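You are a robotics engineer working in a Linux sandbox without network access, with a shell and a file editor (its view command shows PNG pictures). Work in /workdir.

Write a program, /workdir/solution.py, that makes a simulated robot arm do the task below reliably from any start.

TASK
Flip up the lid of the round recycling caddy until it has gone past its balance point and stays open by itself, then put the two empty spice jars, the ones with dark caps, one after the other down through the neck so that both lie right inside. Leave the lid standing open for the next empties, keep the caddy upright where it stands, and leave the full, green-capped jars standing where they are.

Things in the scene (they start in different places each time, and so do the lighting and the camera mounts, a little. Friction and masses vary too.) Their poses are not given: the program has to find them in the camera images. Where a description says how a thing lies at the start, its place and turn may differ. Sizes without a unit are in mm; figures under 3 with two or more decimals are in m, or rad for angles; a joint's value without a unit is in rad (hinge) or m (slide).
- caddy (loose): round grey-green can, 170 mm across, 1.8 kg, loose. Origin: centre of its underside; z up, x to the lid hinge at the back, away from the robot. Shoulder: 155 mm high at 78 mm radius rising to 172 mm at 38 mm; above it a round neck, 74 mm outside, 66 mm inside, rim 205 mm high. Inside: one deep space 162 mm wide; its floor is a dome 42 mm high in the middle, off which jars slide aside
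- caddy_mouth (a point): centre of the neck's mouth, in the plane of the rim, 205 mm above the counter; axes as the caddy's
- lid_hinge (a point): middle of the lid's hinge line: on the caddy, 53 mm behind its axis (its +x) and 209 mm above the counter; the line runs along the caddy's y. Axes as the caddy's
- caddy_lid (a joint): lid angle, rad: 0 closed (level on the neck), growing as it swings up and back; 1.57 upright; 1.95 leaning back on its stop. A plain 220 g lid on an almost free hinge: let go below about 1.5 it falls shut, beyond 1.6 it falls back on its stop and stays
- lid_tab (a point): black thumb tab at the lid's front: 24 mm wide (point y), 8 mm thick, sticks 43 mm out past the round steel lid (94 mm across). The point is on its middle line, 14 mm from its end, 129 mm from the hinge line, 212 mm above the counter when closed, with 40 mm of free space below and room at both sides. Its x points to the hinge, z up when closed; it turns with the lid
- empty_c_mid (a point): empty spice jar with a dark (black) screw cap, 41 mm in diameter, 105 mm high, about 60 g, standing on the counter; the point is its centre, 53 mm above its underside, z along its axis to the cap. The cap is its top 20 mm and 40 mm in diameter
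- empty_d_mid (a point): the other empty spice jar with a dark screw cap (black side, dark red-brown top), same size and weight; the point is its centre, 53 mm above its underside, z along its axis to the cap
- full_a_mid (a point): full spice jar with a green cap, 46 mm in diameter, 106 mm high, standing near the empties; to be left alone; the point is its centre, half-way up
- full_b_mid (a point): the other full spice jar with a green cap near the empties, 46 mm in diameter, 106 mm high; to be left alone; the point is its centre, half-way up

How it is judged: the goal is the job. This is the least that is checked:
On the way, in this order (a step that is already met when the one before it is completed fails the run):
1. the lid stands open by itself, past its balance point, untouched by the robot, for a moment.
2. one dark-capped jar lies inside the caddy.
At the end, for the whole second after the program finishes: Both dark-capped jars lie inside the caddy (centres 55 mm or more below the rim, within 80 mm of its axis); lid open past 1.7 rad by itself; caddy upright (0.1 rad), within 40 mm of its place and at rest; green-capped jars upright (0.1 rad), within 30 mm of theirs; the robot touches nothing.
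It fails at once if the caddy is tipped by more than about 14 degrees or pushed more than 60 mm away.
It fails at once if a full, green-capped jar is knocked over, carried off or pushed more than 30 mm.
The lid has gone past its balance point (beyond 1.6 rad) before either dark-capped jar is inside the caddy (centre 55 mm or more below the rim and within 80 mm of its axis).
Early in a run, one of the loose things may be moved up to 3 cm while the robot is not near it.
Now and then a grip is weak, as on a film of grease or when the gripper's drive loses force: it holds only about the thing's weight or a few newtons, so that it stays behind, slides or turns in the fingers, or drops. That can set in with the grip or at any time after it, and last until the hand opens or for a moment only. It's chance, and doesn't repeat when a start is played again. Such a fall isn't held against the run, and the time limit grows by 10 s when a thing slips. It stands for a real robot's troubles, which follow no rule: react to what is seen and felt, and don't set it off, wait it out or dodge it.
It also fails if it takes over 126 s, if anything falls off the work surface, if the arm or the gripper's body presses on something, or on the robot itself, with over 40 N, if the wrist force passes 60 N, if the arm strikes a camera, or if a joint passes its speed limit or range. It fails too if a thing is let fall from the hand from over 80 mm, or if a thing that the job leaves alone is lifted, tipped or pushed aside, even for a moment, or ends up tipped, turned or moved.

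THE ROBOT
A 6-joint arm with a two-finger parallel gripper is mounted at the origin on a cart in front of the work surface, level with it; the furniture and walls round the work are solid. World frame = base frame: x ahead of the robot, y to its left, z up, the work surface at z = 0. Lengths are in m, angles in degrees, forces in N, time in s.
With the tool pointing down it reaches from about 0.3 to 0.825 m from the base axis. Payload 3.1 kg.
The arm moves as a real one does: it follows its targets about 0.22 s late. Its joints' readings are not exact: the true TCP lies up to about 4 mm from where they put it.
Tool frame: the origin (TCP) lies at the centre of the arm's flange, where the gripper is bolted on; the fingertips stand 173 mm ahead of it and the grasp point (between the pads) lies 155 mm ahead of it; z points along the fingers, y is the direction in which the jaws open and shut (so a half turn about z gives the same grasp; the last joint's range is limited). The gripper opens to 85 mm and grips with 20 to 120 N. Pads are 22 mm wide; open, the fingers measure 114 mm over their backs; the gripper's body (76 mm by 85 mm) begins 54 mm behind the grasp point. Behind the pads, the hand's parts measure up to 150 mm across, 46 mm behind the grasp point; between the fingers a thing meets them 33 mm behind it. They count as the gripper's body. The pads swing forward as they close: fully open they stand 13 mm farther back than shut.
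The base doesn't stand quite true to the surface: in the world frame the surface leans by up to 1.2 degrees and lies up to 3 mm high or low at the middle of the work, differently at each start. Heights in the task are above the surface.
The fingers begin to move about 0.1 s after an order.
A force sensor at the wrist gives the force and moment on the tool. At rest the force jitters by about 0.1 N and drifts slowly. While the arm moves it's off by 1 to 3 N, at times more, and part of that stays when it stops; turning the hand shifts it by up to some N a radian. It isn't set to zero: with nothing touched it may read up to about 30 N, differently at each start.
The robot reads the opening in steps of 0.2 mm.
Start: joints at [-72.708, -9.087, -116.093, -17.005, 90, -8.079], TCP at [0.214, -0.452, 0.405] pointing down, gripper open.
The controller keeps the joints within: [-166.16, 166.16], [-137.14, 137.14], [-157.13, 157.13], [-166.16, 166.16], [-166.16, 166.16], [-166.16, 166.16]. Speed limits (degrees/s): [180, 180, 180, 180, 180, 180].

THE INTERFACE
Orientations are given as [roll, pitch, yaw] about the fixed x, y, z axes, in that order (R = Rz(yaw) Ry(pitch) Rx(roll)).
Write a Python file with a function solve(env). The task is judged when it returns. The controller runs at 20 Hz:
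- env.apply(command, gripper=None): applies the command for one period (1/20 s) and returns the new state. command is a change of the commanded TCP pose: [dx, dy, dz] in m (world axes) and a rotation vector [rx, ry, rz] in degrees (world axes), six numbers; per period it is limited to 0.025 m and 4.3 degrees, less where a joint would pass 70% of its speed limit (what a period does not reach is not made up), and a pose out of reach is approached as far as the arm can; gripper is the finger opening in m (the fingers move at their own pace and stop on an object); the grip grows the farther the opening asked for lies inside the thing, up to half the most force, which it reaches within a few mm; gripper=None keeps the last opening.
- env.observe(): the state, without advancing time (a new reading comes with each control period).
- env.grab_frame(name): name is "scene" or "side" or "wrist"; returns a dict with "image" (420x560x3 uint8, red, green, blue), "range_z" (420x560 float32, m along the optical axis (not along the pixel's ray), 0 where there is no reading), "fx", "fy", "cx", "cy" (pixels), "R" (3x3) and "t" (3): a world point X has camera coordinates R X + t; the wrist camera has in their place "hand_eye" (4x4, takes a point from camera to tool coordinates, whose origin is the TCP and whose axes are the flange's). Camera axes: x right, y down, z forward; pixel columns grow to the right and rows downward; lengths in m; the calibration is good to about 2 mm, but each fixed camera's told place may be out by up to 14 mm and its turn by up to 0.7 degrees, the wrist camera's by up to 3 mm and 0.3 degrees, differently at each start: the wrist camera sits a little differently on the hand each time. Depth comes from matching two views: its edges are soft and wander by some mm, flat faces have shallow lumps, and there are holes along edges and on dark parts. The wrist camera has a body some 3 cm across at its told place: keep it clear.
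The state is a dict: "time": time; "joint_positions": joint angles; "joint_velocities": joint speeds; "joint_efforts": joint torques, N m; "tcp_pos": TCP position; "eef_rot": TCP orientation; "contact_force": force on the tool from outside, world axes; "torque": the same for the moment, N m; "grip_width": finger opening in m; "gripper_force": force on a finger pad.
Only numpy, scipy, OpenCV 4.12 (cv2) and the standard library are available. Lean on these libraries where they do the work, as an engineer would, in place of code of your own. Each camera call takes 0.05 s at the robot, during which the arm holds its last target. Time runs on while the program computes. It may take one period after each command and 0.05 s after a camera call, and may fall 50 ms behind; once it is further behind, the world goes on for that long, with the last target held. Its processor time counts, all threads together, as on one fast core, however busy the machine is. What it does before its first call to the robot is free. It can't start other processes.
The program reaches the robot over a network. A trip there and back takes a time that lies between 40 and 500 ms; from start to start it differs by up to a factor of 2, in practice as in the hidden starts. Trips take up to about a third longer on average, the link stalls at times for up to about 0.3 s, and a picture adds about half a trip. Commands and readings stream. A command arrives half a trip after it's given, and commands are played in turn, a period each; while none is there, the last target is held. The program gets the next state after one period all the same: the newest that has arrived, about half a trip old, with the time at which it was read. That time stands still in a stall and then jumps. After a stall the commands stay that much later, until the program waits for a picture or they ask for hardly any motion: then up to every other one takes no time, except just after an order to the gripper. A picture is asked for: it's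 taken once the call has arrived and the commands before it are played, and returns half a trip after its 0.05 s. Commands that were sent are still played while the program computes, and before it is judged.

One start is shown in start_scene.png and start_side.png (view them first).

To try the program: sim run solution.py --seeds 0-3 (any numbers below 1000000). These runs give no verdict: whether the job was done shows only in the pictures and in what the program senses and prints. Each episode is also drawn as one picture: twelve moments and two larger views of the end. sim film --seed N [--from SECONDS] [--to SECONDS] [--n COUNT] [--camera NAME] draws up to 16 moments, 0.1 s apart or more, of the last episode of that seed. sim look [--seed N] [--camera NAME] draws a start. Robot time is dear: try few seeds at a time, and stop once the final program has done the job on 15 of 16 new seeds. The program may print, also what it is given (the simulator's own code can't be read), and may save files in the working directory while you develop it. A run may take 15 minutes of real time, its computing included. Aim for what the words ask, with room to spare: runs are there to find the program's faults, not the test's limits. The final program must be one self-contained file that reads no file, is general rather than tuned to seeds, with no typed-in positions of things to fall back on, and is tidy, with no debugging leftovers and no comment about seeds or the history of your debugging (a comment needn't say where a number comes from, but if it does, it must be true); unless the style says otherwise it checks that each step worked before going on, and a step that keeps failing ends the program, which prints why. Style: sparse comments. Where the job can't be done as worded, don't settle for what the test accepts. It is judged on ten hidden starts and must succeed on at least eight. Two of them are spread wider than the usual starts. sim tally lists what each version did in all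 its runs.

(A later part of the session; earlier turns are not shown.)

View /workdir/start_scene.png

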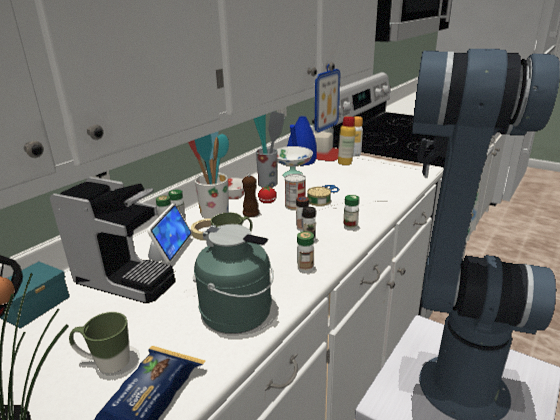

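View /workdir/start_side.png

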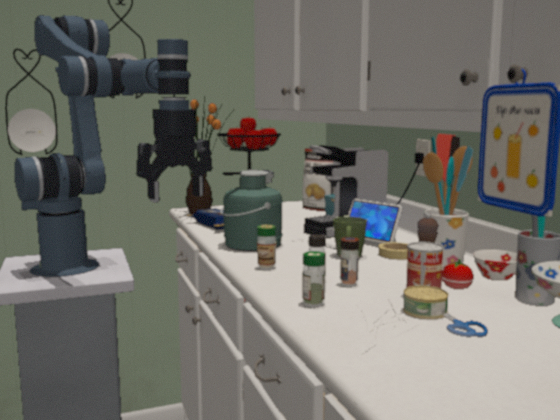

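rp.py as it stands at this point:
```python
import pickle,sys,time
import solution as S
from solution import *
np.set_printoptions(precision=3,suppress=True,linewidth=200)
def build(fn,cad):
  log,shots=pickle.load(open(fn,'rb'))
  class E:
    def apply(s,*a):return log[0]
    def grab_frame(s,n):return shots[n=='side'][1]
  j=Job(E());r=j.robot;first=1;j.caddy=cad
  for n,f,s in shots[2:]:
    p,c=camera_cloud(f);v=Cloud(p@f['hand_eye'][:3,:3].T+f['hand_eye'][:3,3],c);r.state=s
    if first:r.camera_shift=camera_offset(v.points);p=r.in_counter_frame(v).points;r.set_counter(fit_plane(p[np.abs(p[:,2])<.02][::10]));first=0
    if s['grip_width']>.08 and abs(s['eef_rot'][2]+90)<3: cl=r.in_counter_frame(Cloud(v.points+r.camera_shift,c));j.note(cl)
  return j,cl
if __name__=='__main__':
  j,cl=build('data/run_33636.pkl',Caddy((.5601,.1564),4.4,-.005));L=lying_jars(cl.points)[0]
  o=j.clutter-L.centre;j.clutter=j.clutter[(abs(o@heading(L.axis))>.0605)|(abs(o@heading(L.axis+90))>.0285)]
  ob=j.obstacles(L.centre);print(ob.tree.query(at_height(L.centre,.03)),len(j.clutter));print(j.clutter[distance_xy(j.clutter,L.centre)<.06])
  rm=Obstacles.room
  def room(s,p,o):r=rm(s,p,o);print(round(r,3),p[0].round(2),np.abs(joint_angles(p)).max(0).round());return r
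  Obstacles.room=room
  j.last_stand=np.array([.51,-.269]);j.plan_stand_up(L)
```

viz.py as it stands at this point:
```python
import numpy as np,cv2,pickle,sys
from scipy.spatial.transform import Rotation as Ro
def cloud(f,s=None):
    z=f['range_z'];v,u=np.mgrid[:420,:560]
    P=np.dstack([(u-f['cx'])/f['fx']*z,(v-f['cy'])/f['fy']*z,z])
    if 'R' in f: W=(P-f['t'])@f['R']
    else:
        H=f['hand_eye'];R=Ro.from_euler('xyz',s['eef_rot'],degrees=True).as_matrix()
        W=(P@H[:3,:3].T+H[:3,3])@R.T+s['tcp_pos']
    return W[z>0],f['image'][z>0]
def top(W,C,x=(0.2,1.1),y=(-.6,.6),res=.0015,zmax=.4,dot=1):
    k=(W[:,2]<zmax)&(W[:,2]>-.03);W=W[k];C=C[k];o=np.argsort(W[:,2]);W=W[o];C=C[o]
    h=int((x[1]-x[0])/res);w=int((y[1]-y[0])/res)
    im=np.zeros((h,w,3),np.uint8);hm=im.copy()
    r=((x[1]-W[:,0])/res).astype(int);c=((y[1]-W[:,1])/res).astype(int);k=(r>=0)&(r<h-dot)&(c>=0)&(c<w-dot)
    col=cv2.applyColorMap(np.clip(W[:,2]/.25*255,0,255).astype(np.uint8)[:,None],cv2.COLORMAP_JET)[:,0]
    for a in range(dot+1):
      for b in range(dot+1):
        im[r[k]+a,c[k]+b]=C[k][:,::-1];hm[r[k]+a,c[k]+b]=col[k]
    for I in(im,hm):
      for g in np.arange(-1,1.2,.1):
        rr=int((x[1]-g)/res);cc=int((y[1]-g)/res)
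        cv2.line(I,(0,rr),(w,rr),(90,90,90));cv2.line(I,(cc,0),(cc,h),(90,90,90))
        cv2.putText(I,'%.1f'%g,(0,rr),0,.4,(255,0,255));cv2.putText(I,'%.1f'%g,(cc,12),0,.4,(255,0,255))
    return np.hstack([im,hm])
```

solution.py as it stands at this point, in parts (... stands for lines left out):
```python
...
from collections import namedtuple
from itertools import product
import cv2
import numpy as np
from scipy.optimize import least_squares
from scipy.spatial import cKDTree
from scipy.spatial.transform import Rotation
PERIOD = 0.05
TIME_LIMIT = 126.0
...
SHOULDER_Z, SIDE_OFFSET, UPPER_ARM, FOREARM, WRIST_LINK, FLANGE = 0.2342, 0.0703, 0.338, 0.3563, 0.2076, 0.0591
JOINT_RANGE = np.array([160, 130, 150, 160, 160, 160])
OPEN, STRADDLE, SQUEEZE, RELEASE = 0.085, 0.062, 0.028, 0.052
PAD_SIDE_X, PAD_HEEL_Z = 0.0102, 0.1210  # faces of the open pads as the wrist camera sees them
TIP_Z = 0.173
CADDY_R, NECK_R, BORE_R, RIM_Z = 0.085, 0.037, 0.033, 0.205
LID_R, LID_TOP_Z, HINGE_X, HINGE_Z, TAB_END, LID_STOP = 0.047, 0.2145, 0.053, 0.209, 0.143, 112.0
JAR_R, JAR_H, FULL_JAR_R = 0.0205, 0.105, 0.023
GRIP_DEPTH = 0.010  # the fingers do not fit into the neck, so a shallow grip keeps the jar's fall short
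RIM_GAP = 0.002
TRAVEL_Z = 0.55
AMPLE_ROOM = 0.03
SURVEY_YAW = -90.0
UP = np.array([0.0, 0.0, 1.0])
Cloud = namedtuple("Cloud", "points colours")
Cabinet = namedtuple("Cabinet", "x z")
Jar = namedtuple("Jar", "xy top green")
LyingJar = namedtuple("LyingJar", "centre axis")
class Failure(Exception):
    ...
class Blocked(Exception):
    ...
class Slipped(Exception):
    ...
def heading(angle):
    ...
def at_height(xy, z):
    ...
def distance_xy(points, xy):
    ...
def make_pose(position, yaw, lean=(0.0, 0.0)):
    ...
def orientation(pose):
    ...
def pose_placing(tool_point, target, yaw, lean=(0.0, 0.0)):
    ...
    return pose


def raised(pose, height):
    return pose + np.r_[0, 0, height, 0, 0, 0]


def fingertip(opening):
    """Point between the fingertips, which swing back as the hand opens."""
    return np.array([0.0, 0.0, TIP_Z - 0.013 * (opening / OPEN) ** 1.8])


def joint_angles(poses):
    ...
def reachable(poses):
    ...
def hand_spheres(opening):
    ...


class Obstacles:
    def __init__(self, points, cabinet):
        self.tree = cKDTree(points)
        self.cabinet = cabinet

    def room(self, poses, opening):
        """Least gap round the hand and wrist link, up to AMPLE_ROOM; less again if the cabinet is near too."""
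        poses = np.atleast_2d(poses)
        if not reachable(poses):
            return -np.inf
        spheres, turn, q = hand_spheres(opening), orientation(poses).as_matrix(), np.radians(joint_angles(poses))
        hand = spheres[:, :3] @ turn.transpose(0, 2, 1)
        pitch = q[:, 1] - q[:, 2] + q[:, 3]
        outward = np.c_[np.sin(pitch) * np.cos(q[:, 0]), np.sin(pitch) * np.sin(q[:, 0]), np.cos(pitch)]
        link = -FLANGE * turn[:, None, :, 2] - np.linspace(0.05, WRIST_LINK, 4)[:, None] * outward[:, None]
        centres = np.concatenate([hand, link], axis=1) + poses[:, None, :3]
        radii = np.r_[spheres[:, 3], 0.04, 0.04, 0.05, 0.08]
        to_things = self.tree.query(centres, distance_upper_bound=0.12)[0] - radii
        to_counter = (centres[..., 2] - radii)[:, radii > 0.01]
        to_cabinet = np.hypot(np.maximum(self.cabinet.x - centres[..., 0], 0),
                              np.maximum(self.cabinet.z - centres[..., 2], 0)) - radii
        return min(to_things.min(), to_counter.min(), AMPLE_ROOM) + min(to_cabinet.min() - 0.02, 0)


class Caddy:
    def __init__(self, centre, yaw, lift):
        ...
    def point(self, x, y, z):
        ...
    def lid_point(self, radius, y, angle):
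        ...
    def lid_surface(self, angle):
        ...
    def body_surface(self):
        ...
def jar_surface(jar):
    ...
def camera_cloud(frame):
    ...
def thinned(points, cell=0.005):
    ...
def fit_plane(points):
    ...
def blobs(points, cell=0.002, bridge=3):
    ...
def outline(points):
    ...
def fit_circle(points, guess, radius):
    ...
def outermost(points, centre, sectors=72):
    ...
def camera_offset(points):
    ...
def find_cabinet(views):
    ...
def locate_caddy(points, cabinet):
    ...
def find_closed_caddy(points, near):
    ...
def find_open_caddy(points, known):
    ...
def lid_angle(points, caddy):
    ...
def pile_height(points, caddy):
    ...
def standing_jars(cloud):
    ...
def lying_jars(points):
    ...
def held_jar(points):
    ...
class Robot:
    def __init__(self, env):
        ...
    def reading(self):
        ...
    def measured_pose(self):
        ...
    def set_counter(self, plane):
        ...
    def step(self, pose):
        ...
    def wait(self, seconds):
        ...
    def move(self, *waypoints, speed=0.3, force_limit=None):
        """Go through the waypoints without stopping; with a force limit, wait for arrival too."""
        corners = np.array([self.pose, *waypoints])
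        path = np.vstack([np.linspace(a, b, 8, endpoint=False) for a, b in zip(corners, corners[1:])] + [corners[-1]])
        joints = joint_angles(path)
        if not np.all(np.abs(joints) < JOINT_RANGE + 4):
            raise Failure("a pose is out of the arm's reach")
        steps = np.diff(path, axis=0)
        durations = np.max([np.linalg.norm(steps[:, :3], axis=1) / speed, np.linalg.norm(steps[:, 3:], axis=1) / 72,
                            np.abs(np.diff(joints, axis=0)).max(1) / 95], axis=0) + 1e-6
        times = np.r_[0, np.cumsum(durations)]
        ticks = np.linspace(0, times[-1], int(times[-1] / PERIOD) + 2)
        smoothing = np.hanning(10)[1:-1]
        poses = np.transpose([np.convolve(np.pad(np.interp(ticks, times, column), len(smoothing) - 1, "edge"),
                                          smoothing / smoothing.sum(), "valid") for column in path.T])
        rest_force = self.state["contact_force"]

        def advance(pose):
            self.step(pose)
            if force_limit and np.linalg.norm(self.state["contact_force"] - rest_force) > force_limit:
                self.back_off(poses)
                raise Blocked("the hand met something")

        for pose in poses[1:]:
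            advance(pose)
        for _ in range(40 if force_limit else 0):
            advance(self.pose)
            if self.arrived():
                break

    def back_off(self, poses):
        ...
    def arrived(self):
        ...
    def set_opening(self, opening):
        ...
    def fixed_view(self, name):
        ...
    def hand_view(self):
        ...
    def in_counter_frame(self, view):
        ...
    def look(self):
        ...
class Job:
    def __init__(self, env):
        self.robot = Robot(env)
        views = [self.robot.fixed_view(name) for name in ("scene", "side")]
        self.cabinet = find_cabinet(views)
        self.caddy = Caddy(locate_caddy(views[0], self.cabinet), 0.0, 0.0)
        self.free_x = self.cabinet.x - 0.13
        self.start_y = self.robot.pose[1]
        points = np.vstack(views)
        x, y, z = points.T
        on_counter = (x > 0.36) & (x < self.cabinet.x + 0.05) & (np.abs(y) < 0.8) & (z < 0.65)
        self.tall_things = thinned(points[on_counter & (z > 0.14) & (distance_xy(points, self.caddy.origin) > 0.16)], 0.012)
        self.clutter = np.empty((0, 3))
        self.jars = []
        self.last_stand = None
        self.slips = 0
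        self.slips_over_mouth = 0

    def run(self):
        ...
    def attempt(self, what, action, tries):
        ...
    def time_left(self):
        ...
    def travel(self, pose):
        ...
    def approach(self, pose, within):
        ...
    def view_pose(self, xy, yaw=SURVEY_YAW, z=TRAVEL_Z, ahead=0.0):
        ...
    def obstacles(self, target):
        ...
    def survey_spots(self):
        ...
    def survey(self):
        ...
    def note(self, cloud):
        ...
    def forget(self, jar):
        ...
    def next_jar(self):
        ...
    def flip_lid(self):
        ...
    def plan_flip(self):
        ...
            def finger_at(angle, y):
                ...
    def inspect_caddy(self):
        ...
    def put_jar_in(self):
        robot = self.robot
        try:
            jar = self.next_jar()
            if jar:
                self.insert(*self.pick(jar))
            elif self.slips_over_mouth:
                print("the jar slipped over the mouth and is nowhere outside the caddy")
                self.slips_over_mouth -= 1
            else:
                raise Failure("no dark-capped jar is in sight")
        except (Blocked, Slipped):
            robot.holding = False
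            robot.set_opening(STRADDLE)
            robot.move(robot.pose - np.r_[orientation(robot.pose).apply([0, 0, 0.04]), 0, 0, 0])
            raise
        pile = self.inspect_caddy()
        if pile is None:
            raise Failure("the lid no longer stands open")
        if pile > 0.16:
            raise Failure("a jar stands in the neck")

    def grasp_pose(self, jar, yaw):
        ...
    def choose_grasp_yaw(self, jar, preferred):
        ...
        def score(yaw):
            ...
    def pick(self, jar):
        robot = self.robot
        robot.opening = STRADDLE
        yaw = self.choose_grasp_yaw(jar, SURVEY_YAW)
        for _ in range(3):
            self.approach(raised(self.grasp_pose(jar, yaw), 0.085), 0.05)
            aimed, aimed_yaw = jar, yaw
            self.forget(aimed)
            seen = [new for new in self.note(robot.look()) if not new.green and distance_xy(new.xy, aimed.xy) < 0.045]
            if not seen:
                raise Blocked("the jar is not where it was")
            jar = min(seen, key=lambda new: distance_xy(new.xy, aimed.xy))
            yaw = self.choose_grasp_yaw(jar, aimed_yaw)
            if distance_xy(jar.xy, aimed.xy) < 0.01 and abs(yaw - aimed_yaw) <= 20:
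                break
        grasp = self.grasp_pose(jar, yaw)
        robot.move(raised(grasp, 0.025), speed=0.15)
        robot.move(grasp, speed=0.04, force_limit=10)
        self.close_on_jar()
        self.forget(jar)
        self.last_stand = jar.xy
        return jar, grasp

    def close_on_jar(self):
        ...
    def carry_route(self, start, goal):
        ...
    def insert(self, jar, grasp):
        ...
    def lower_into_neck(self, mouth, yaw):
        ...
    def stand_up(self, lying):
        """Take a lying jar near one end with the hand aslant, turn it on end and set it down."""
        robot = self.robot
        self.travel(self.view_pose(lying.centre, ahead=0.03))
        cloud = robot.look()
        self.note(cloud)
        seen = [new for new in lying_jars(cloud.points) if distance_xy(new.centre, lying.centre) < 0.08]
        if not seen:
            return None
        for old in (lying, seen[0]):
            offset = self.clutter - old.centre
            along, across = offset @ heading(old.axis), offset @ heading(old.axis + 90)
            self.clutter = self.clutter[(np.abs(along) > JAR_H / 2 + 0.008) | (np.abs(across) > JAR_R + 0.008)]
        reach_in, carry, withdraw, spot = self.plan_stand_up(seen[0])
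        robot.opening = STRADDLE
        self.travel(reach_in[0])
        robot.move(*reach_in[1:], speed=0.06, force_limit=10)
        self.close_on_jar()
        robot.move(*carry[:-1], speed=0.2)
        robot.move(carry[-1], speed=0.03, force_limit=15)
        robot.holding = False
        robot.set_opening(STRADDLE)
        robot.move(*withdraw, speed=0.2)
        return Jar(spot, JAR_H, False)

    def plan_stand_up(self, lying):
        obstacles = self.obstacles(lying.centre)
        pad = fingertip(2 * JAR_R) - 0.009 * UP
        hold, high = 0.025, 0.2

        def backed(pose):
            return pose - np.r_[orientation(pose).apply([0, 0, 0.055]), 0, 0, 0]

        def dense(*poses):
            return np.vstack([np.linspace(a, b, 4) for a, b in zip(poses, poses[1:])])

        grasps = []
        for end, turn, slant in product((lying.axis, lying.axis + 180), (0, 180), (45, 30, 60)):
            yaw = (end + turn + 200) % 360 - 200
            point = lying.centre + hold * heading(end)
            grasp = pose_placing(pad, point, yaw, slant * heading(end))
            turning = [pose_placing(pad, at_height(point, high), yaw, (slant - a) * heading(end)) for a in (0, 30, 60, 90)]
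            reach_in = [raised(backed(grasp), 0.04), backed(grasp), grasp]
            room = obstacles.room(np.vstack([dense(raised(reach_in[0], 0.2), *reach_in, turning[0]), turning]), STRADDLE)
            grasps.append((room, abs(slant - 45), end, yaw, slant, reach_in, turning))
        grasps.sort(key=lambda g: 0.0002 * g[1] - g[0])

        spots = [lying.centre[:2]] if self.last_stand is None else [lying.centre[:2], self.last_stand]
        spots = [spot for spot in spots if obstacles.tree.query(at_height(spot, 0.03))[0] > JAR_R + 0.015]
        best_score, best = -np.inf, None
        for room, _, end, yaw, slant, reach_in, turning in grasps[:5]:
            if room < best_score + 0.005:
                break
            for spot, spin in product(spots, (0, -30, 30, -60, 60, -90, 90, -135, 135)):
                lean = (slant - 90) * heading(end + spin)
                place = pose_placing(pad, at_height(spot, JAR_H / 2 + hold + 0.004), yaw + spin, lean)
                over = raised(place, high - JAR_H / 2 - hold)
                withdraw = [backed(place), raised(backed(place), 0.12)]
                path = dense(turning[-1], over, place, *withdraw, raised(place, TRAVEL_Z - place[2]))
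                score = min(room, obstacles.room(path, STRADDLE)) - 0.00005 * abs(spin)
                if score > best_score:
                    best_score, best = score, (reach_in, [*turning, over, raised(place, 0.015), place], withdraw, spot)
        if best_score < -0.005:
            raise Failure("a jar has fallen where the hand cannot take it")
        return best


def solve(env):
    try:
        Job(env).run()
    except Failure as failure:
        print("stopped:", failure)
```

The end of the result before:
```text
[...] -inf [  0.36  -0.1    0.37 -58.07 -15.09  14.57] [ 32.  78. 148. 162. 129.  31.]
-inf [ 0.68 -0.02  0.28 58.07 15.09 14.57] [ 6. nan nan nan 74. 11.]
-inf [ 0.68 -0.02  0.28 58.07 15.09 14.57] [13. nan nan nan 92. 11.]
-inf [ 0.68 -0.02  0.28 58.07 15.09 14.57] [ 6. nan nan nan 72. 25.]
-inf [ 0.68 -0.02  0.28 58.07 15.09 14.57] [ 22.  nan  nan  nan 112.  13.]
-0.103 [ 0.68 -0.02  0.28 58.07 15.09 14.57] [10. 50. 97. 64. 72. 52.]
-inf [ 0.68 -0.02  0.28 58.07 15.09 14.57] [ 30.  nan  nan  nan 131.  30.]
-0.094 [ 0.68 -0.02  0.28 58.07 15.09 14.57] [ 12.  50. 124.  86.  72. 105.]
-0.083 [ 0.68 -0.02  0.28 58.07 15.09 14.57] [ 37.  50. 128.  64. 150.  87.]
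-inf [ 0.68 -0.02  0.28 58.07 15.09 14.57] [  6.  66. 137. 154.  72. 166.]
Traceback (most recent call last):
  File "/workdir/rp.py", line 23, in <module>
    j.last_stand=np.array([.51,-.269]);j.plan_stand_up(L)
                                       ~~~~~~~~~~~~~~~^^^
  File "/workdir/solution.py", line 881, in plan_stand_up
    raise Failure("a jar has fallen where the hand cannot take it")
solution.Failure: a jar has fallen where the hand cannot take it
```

```bash
cd /workdir; python3 - <<'E'
s=open('solution.py').read()
def rep(a,b):
    global s
    assert s.count(a)==1,a
    s=s.replace(a,b)
def between(a,b,new):
    global s
    i=s.index(a);j=s.index(b,i);s=s[:i]+new+s[j:]
between("    def plan_stand_up","def solve(env)",'''    def plan_stand_up(self, lying):
        """The roomiest way to take the jar, swing it to where the wrist can turn it on end, and set it down."""
        obstacles = self.obstacles(lying.centre)
        pad = fingertip(2 * JAR_R) - 0.009 * UP
        off_centre, high = 0.025, 0.19

        grasps = []
        for end, turn, slant in product((lying.axis, lying.axis + 180), (0, 180), (45, 30, 60, 15)):
            point = lying.centre + off_centre * heading(end)
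            grasp = pose_placing(pad, point, (end + turn + 180) % 360 - 180, slant * heading(end))
            reach_in = [raised(backed(grasp), 0.04), backed(grasp), grasp]
            lifted = raised(grasp, high - JAR_R)
            room = obstacles.room(along(raised(reach_in[0], TRAVEL_Z - reach_in[0][2]), *reach_in, lifted), STRADDLE)
            grasps.append((room - 0.0002 * abs(slant - 45), end, slant, reach_in, lifted))

        spots = [lying.centre[:2], *self.stands]
        spots = [spot for spot in spots if obstacles.tree.query(at_height(spot, 0.03))[0] > JAR_R + 0.015]
        best_score, best = -0.01, None
        for room, end, slant, reach_in, lifted in sorted(grasps, key=lambda grasp: -grasp[0])[:8]:
            jar_axis = orientation(lifted).inv().apply(heading(end))
            load = [(*(pad - reach * jar_axis), JAR_R) for reach in (0.0, 0.03, 0.06)]
            for spot, spin in product(spots, sorted(range(-150, 151, 30), key=abs)):
                handicap = 0.00005 * abs(spin) + 0.02 * distance_xy(spot, lying.centre)
                if room - handicap < best_score + 0.003:
                    continue
                turning = [pose_placing(pad, at_height(spot, high), lifted[5] + spin, (slant - angle) * heading(end + spin))
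                           for angle in (0, 45, 90)]
                place = raised(turning[-1], JAR_H / 2 + off_centre + 0.004 - high)
                withdraw = [backed(place), raised(backed(place), TRAVEL_Z - backed(place)[2])]
                score = min(room, obstacles.room(along(turning[-1], place, *withdraw), STRADDLE)) - handicap
                if score > best_score:
                    score = min(score, obstacles.room(along(lifted, *turning), 2 * JAR_R, load) - handicap)
                if score > best_score:
                    best_score, best = score, (reach_in, [lifted, *turning, raised(place, 0.015), place], withdraw, spot)
        if best is None:
            raise Failure("a jar has fallen where the hand cannot take it")
        return best


''')
rep('''def fingertip(opening):''','''def backed(pose, distance=0.055):
    return pose - np.r_[orientation(pose).apply(distance * UP), 0, 0, 0]


def along(*corners):
    """Poses at even steps along each leg of a path."""
    return np.vstack([np.linspace(a, b, 6, endpoint=False) for a, b in zip(corners, corners[1:])] + [corners[-1]])


def fingertip(opening):''')
rep('''        corners = np.array([self.pose, *waypoints])
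        path = np.vstack([np.linspace(a, b, 8, endpoint=False) for a, b in zip(corners, corners[1:])] + [corners[-1]])
''','''        path = along(self.pose, *waypoints)
''')
rep("robot.move(robot.pose - np.r_[orientation(robot.pose).apply([0, 0, 0.04]), 0, 0, 0])","robot.move(backed(robot.pose, 0.04))")
rep("def room(self, poses, opening):","def room(self, poses, opening, load=()):")
rep('''        spheres, turn, q = hand_spheres(opening), orientation(poses).as_matrix(), np.radians(joint_angles(poses))
''','''        spheres = np.vstack([hand_spheres(opening), *load])
        turn, q = orientation(poses).as_matrix(), np.radians(joint_angles(poses))
''')
rep("self.last_stand = None","self.stands = []")
rep("self.last_stand = jar.xy","self.stands = [jar.xy] + [xy for xy in self.stands[:1] if distance_xy(xy, jar.xy) > 0.02]")
rep('''            along, across = offset @ heading(old.axis), offset @ heading(old.axis + 90)
            self.clutter = self.clutter[(np.abs(along) > JAR_H / 2 + 0.008) | (np.abs(across) > JAR_R + 0.008)]''','''            lengthwise, across = np.abs(offset @ heading(old.axis)), np.abs(offset @ heading(old.axis + 90))
            self.clutter = self.clutter[(lengthwise > JAR_H / 2 + 0.008) | (across > JAR_R + 0.008)]''')
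open('solution.py','w').write(s)
E
cat > rp2.py <<'E'
from rp import *
rng=np.random.default_rng(0)
for fn,cad in(('33636',Caddy((.5601,.1564),4.4,-.005)),('34144',Caddy((.535,-.023),-35,0))):
  j,cl=build('data/run_%s.pkl'%fn,cad)
  j.clutter=j.clutter[distance_xy(j.clutter,(.567,-.048))>.07]
  j.stands=[x.xy for x in j.jars if not x.green];j.jars=[x for x in j.jars if x.green];print(j.jars,j.stands,len(j.tall_things))
  ok=n=0;ts=[]
  while n<60:
    L=LyingJar(np.array([rng.uniform(.4,.68),rng.uniform(-.4,cad.origin[1]),.02]),rng.uniform(0,180))
    d=j.obstacles(L.centre+1).tree.query(L.centre+np.outer([-.04,-.02,0,.02,.04],heading(L.axis)))[0].min()
    if d<.021:continue
    n+=1;t=time.time()
    try:j.plan_stand_up(L);ok+=1
    except Failure:print('fail',L.centre,round(L.axis),round(d,3))
    ts.append(time.time()-t)
  print(ok,n,np.mean(ts),max(ts))
E
python3 rp2.py; wc solution.py
```

```text
[Jar(xy=array([ 0.426, -0.307]), top=np.float64(0.10360683796472184), green=np.True_), Jar(xy=array([ 0.55 , -0.229]), top=np.float64(0.10367826721709464), green=np.True_)] [array([ 0.447, -0.153]), array([ 0.509, -0.27 ])] 6602
fail [0.662 0.054 0.02 ] 0 0.024
fail [ 0.484 -0.165  0.02 ] 5 0.05
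fail [ 0.675 -0.019  0.02 ] 117 0.053
fail [ 0.602 -0.108  0.02 ] 56 0.071
fail [ 0.649 -0.274  0.02 ] 112 0.062
fail [ 0.623 -0.272  0.02 ] 9 0.036
fail [ 0.513 -0.29   0.02 ] 16 0.026
fail [ 0.519 -0.055  0.02 ] 179 0.124
fail [ 0.661 -0.336  0.02 ] 131 0.091
fail [ 0.63  -0.133  0.02 ] 42 0.036
fail [0.419 0.068 0.02 ] 12 0.045
fail [ 0.496 -0.161  0.02 ] 174 0.043
fail [ 0.649 -0.274  0.02 ] 22 0.061
fail [0.537 0.143 0.02 ] 140 0.03
fail [ 0.486 -0.25   0.02 ] 155 0.023
fail [ 0.647 -0.116  0.02 ] 62 0.042
fail [ 0.641 -0.262  0.02 ] 25 0.05
fail [ 0.547 -0.351  0.02 ] 177 0.067
fail [ 0.674 -0.072  0.02 ] 58 0.041
fail [ 0.42  -0.122  0.02 ] 134 0.106
fail [ 0.45  -0.184  0.02 ] 11 0.058
fail [ 0.421 -0.361  0.02 ] 156 0.029
fail [ 0.578 -0.124  0.02 ] 29 0.063
fail [ 0.634 -0.188  0.02 ] 59 0.027
fail [0.678 0.035 0.02 ] 87 0.036
fail [ 0.661 -0.019  0.02 ] 148 0.066
34 60 0.08029390573501587 0.19117498397827148
[Jar(xy=array([ 0.621, -0.16 ]), top=np.float64(0.10700419908936298), green=np.True_), Jar(xy=array([ 0.604, -0.367]), top=np.float64(0.10763310074712323), green=np.True_)] [array([ 0.416, -0.188]), array([ 0.496, -0.371])] 6322
fail [ 0.536 -0.061  0.02 ] 15 0.023
fail [ 0.589 -0.263  0.02 ] 59 0.046
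fail [ 0.664 -0.325  0.02 ] 92 0.039
fail [ 0.51  -0.026  0.02 ] 166 0.021
fail [ 0.652 -0.271  0.02 ] 43 0.049
fail [ 0.656 -0.09   0.02 ] 32 0.026
fail [ 0.575 -0.244  0.02 ] 111 0.053
fail [ 0.419 -0.108  0.02 ] 148 0.05
fail [ 0.553 -0.169  0.02 ] 110 0.024
fail [ 0.643 -0.281  0.02 ] 91 0.039
fail [ 0.566 -0.128  0.02 ] 27 0.023
fail [ 0.652 -0.231  0.02 ] 73 0.028
fail [ 0.66  -0.243  0.02 ] 69 0.027
fail [ 0.432 -0.148  0.02 ] 1 0.054
fail [ 0.5   -0.055  0.02 ] 135 0.021
45 60 0.07453281084696452 0.27487945556640625
  895  4542 40785 solution.py
```

```bash
cd /workdir; cat > rp3.py <<'E'
from rp import *
j,cl=build('data/run_33636.pkl',Caddy((.5601,.1564),4.4,-.005))
j.clutter=j.clutter[distance_xy(j.clutter,(.567,-.048))>.07]
j.stands=[x.xy for x in j.jars if not x.green];j.jars=[x for x in j.jars if x.green]
from viz import top
P=j.obstacles((9,9)).tree.data;cv2.imwrite('m.png',top(P,np.full((len(P),3),255,np.uint8),y=(-.7,.7),res=.0018,zmax=.7))
rm=Obstacles.room
def room(s,p,o,l=()):
  r=rm(s,p,o,l);w=[rm(s,x,o,l) for x in p];i=np.argmin(w);print(round(r,3),len(p),i,p[i].round(2),joint_angles(p[i]).round());return r
Obstacles.room=room
try:j.plan_stand_up(LyingJar(np.array([.519,-.055,.02]),179))
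except Failure:pass
E
python3 rp3.py | head -100
```

View /workdir/m.png

```text
-inf 25 0 [  0.34  -0.05   0.55 -44.99   0.79 179.  ] [[ -23.  -38. -136.  -51.  105. -196.]]
-inf 25 0 [  0.39  -0.05   0.55 -30.     0.52 179.  ] [[ -20.  -33. -126.  -31.   99. -196.]]
-inf 25 0 [  0.31  -0.05   0.55 -59.99   1.05 179.  ] [[ -27.  -37. -143.  -74.  112. -194.]]
-inf 25 0 [  0.44  -0.05   0.55 -15.     0.26 179.  ] [[ -17.  -24. -112.  -13.   94. -195.]]
-inf 25 2 [  0.34  -0.05   0.44 -44.99   0.79  -1.  ] [[ -23.  -27. -151.  -77.  105.  -16.]]
-inf 25 5 [  0.39  -0.05   0.3  -30.     0.52  -1.  ] [[ -20.    4. -151.  -94.   99.  -16.]]
-inf 25 1 [  0.31  -0.05   0.49 -59.99   1.05  -1.  ] [[ -27.  -29. -151.  -90.  112.  -14.]]
0.03 25 0 [  0.44  -0.05   0.55 -15.     0.26  -1.  ] [[ -17.  -24. -112.  -13.   94.  -15.]]
-inf 25 0 [ 0.7  -0.06  0.55 44.99 -0.79 -1.  ] [[-10.  nan  nan  nan  84.  -6.]]
-0.068 25 0 [ 0.65 -0.06  0.55 30.   -0.52 -1.  ] [[-11.  38. -18.  64.  85.  -8.]]
-inf 25 0 [ 0.73 -0.06  0.55 59.99 -1.05 -1.  ] [[-10.  nan  nan  nan  83.  -4.]]
0.03 25 0 [ 0.6  -0.06  0.55 15.   -0.26 -1.  ] [[-12.  12. -63.  30.  87. -10.]]
-inf 25 0 [  0.7   -0.06   0.55  44.99  -0.79 179.  ] [[ -10.   nan   nan   nan   84. -186.]]
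-inf 25 0 [  0.65  -0.06   0.55  30.    -0.52 179.  ] [[ -11.   38.  -18.   64.   85. -188.]]
-inf 25 0 [  0.73  -0.06   0.55  59.99  -1.05 179.  ] [[ -10.   nan   nan   nan   83. -184.]]
-inf 25 0 [  0.6   -0.06   0.55  15.    -0.26 179.  ] [[ -12.   12.  -63.   30.   87. -190.]]
-inf 19 0 [ 0.67 -0.06  0.23 74.99 -1.31 -1.  ] [[-10.  nan  nan  nan  81.  -2.]]
-inf 19 0 [  0.65  -0.13   0.23  64.29 -38.63 -31.  ] [[-19.  nan  nan  nan 102.   3.]]
-inf 19 12 [ 0.7   0.05  0.14 65.6  36.36 29.  ] [[ 0. nan nan nan 62. -8.]]
-inf 19 15 [  0.62  -0.24   0.34  36.36 -65.6  -61.  ] [[-30.  nan  nan  nan 120.   9.]]
-inf 19 16 [ 0.63  0.12  0.41 38.63 64.29 59.  ] [[  9.  nan  nan  nan  42. -17.]]
-inf 19 18 [  0.52  -0.26   0.55  -1.31 -74.99 -91.  ] [[-39.  nan  nan  nan 140.  19.]]
-0.044 19 12 [ 0.52  0.15  0.14  1.31 74.99 89.  ] [[  15.   26. -106.    3.   22.  -43.]]
-inf 19 0 [   0.44   -0.19    0.23  -38.63  -64.29 -121.  ] [[ -39.    2. -129.  -15.  163.   63.]]
-0.108 19 6 [  0.44   0.08   0.12 -36.36  65.6  119.  ] [[   8.   74. -109. -146.   25. -146.]]
-inf 19 6 [   0.38   -0.13    0.12  -65.6   -36.36 -151.  ] [[ -36.   77. -116. -160.  151.  151.]]
-inf 19 0 [  0.39   0.02   0.23 -64.29  38.63 149.  ] [[  -3.   60. -123. -166.   63. -172.]]
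-inf 19 13 [ 0.66 -0.16  0.21 74.99 -1.31 -1.  ] [[-18.  nan  nan  nan  74.  -5.]]
-inf 19 13 [  0.63  -0.26   0.21  64.29 -38.63 -31.  ] [[-29.  nan  nan  nan  92.   1.]]
-inf 19 16 [ 0.63 -0.05  0.41 65.6  36.36 29.  ] [[ -8.  nan  nan  nan  54. -11.]]
-inf 19 15 [  0.55  -0.34   0.34  36.36 -65.6  -61.  ] [[-40.  nan  nan  nan 111.   6.]]
-inf 19 18 [ 0.55  0.03  0.55 38.63 64.29 59.  ] [[  0.  nan  nan  nan  34. -23.]]
-inf 19 17 [  0.44  -0.36   0.48  -1.31 -74.99 -91.  ] [[-50.  nan  nan  nan 129.  13.]]
-0.015 19 10 [ 0.45  0.04  0.13  1.31 74.99 89.  ] [[   3.   25. -137.  -57.   16.  -75.]]
-0.013 19 12 [   0.34   -0.33    0.14  -38.63  -64.29 -121.  ] [[ -59.   18. -111.   22.  149.   26.]]
-inf 19 0 [  0.37  -0.02   0.23 -36.36  65.6  119.  ] [[  -6.   58. -128. -161.   38. -160.]]
-inf 19 0 [   0.31   -0.23    0.23  -65.6   -36.36 -151.  ] [[ -55.   28. -151. -109.  164.  111.]]
-inf 19 0 [  0.31  -0.07   0.23 -64.29  38.63 149.  ] [[ -25.   63. -133. -180.   84. -178.]]
-inf 19 0 [  0.36  -0.05   0.23 -74.99   1.31  -1.  ] [[ -23.   61. -127. -172.  111.   -6.]]
-inf 19 0 [  0.39   0.02   0.23 -64.29  38.63 -31.  ] [[  -3.   60. -123. -166.   63.    8.]]
-inf 19 6 [  0.38  -0.13   0.12 -65.6  -36.36  29.  ] [[ -36.   77. -116. -160.  151.  -29.]]
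-0.108 19 6 [  0.44   0.08   0.12 -36.36  65.6  -61.  ] [[   8.   74. -109. -146.   25.   34.]]
-inf 19 0 [  0.44  -0.19   0.23 -38.63 -64.29  59.  ] [[ -39.    2. -129.  -15.  163. -117.]]
-0.044 19 12 [  0.52   0.15   0.14   1.31  74.99 -91.  ] [[  15.   26. -106.    3.   22.  137.]]
-inf 19 9 [  0.52  -0.24   0.13  -1.31 -74.99  89.  ] [[ -37.   35.  -85.   35.  142. -160.]]
-inf 19 0 [   0.6     0.08    0.23   38.63   64.29 -121.  ] [[  5.  37. -65.  54.  39. 160.]]
-inf 19 0 [  0.59  -0.19   0.23  36.36 -65.6  119.  ] [[ -27.   46.  -48.   68.  123. -170.]]
-inf 19 0 [   0.65    0.02    0.23   65.6    36.36 -151.  ] [[ -2.  58. -27.  78.  60. 171.]]
-inf 19 0 [  0.65  -0.13   0.23  64.29 -38.63 149.  ] [[ -19.   nan   nan   nan  102. -177.]]
-inf 19 0 [  0.29  -0.15   0.23 -74.99   1.31  -1.  ] [[ -47.   62. -135. -176.  134.  -15.]]
-inf 19 0 [  0.31  -0.07   0.23 -64.29  38.63 -31.  ] [[ -25.   63. -133. -180.   84.    2.]]
-inf 19 0 [  0.31  -0.23   0.23 -65.6  -36.36  29.  ] [[ -55.   28. -151. -109.  164.  -69.]]
-inf 19 0 [  0.37  -0.02   0.23 -36.36  65.6  -61.  ] [[  -6.   58. -128. -161.   38.   20.]]
-0.013 19 12 [  0.34  -0.33   0.14 -38.63 -64.29  59.  ] [[ -59.   18. -111.   22.  149. -154.]]
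-0.015 19 10 [  0.45   0.04   0.13   1.31  74.99 -91.  ] [[   3.   25. -137.  -57.   16.  105.]]
-inf 19 0 [  0.44  -0.31   0.23  -1.31 -74.99  89.  ] [[ -47.   27.  -78.   54.  133. -166.]]
-inf 19 18 [   0.55    0.03    0.55   38.63   64.29 -121.  ] [[  0.  nan  nan  nan  34. 157.]]
-inf 19 0 [  0.52  -0.29   0.23  36.36 -65.6  119.  ] [[ -38.   43.  -53.   68.  112. -174.]]
-inf 19 0 [   0.58   -0.08    0.23   65.6    36.36 -151.  ] [[-11.  38. -61.  62.  52. 168.]]
-inf 19 0 [  0.58  -0.23   0.23  64.29 -38.63 149.  ] [[ -29.   52.  -36.   76.   92. -179.]]
```

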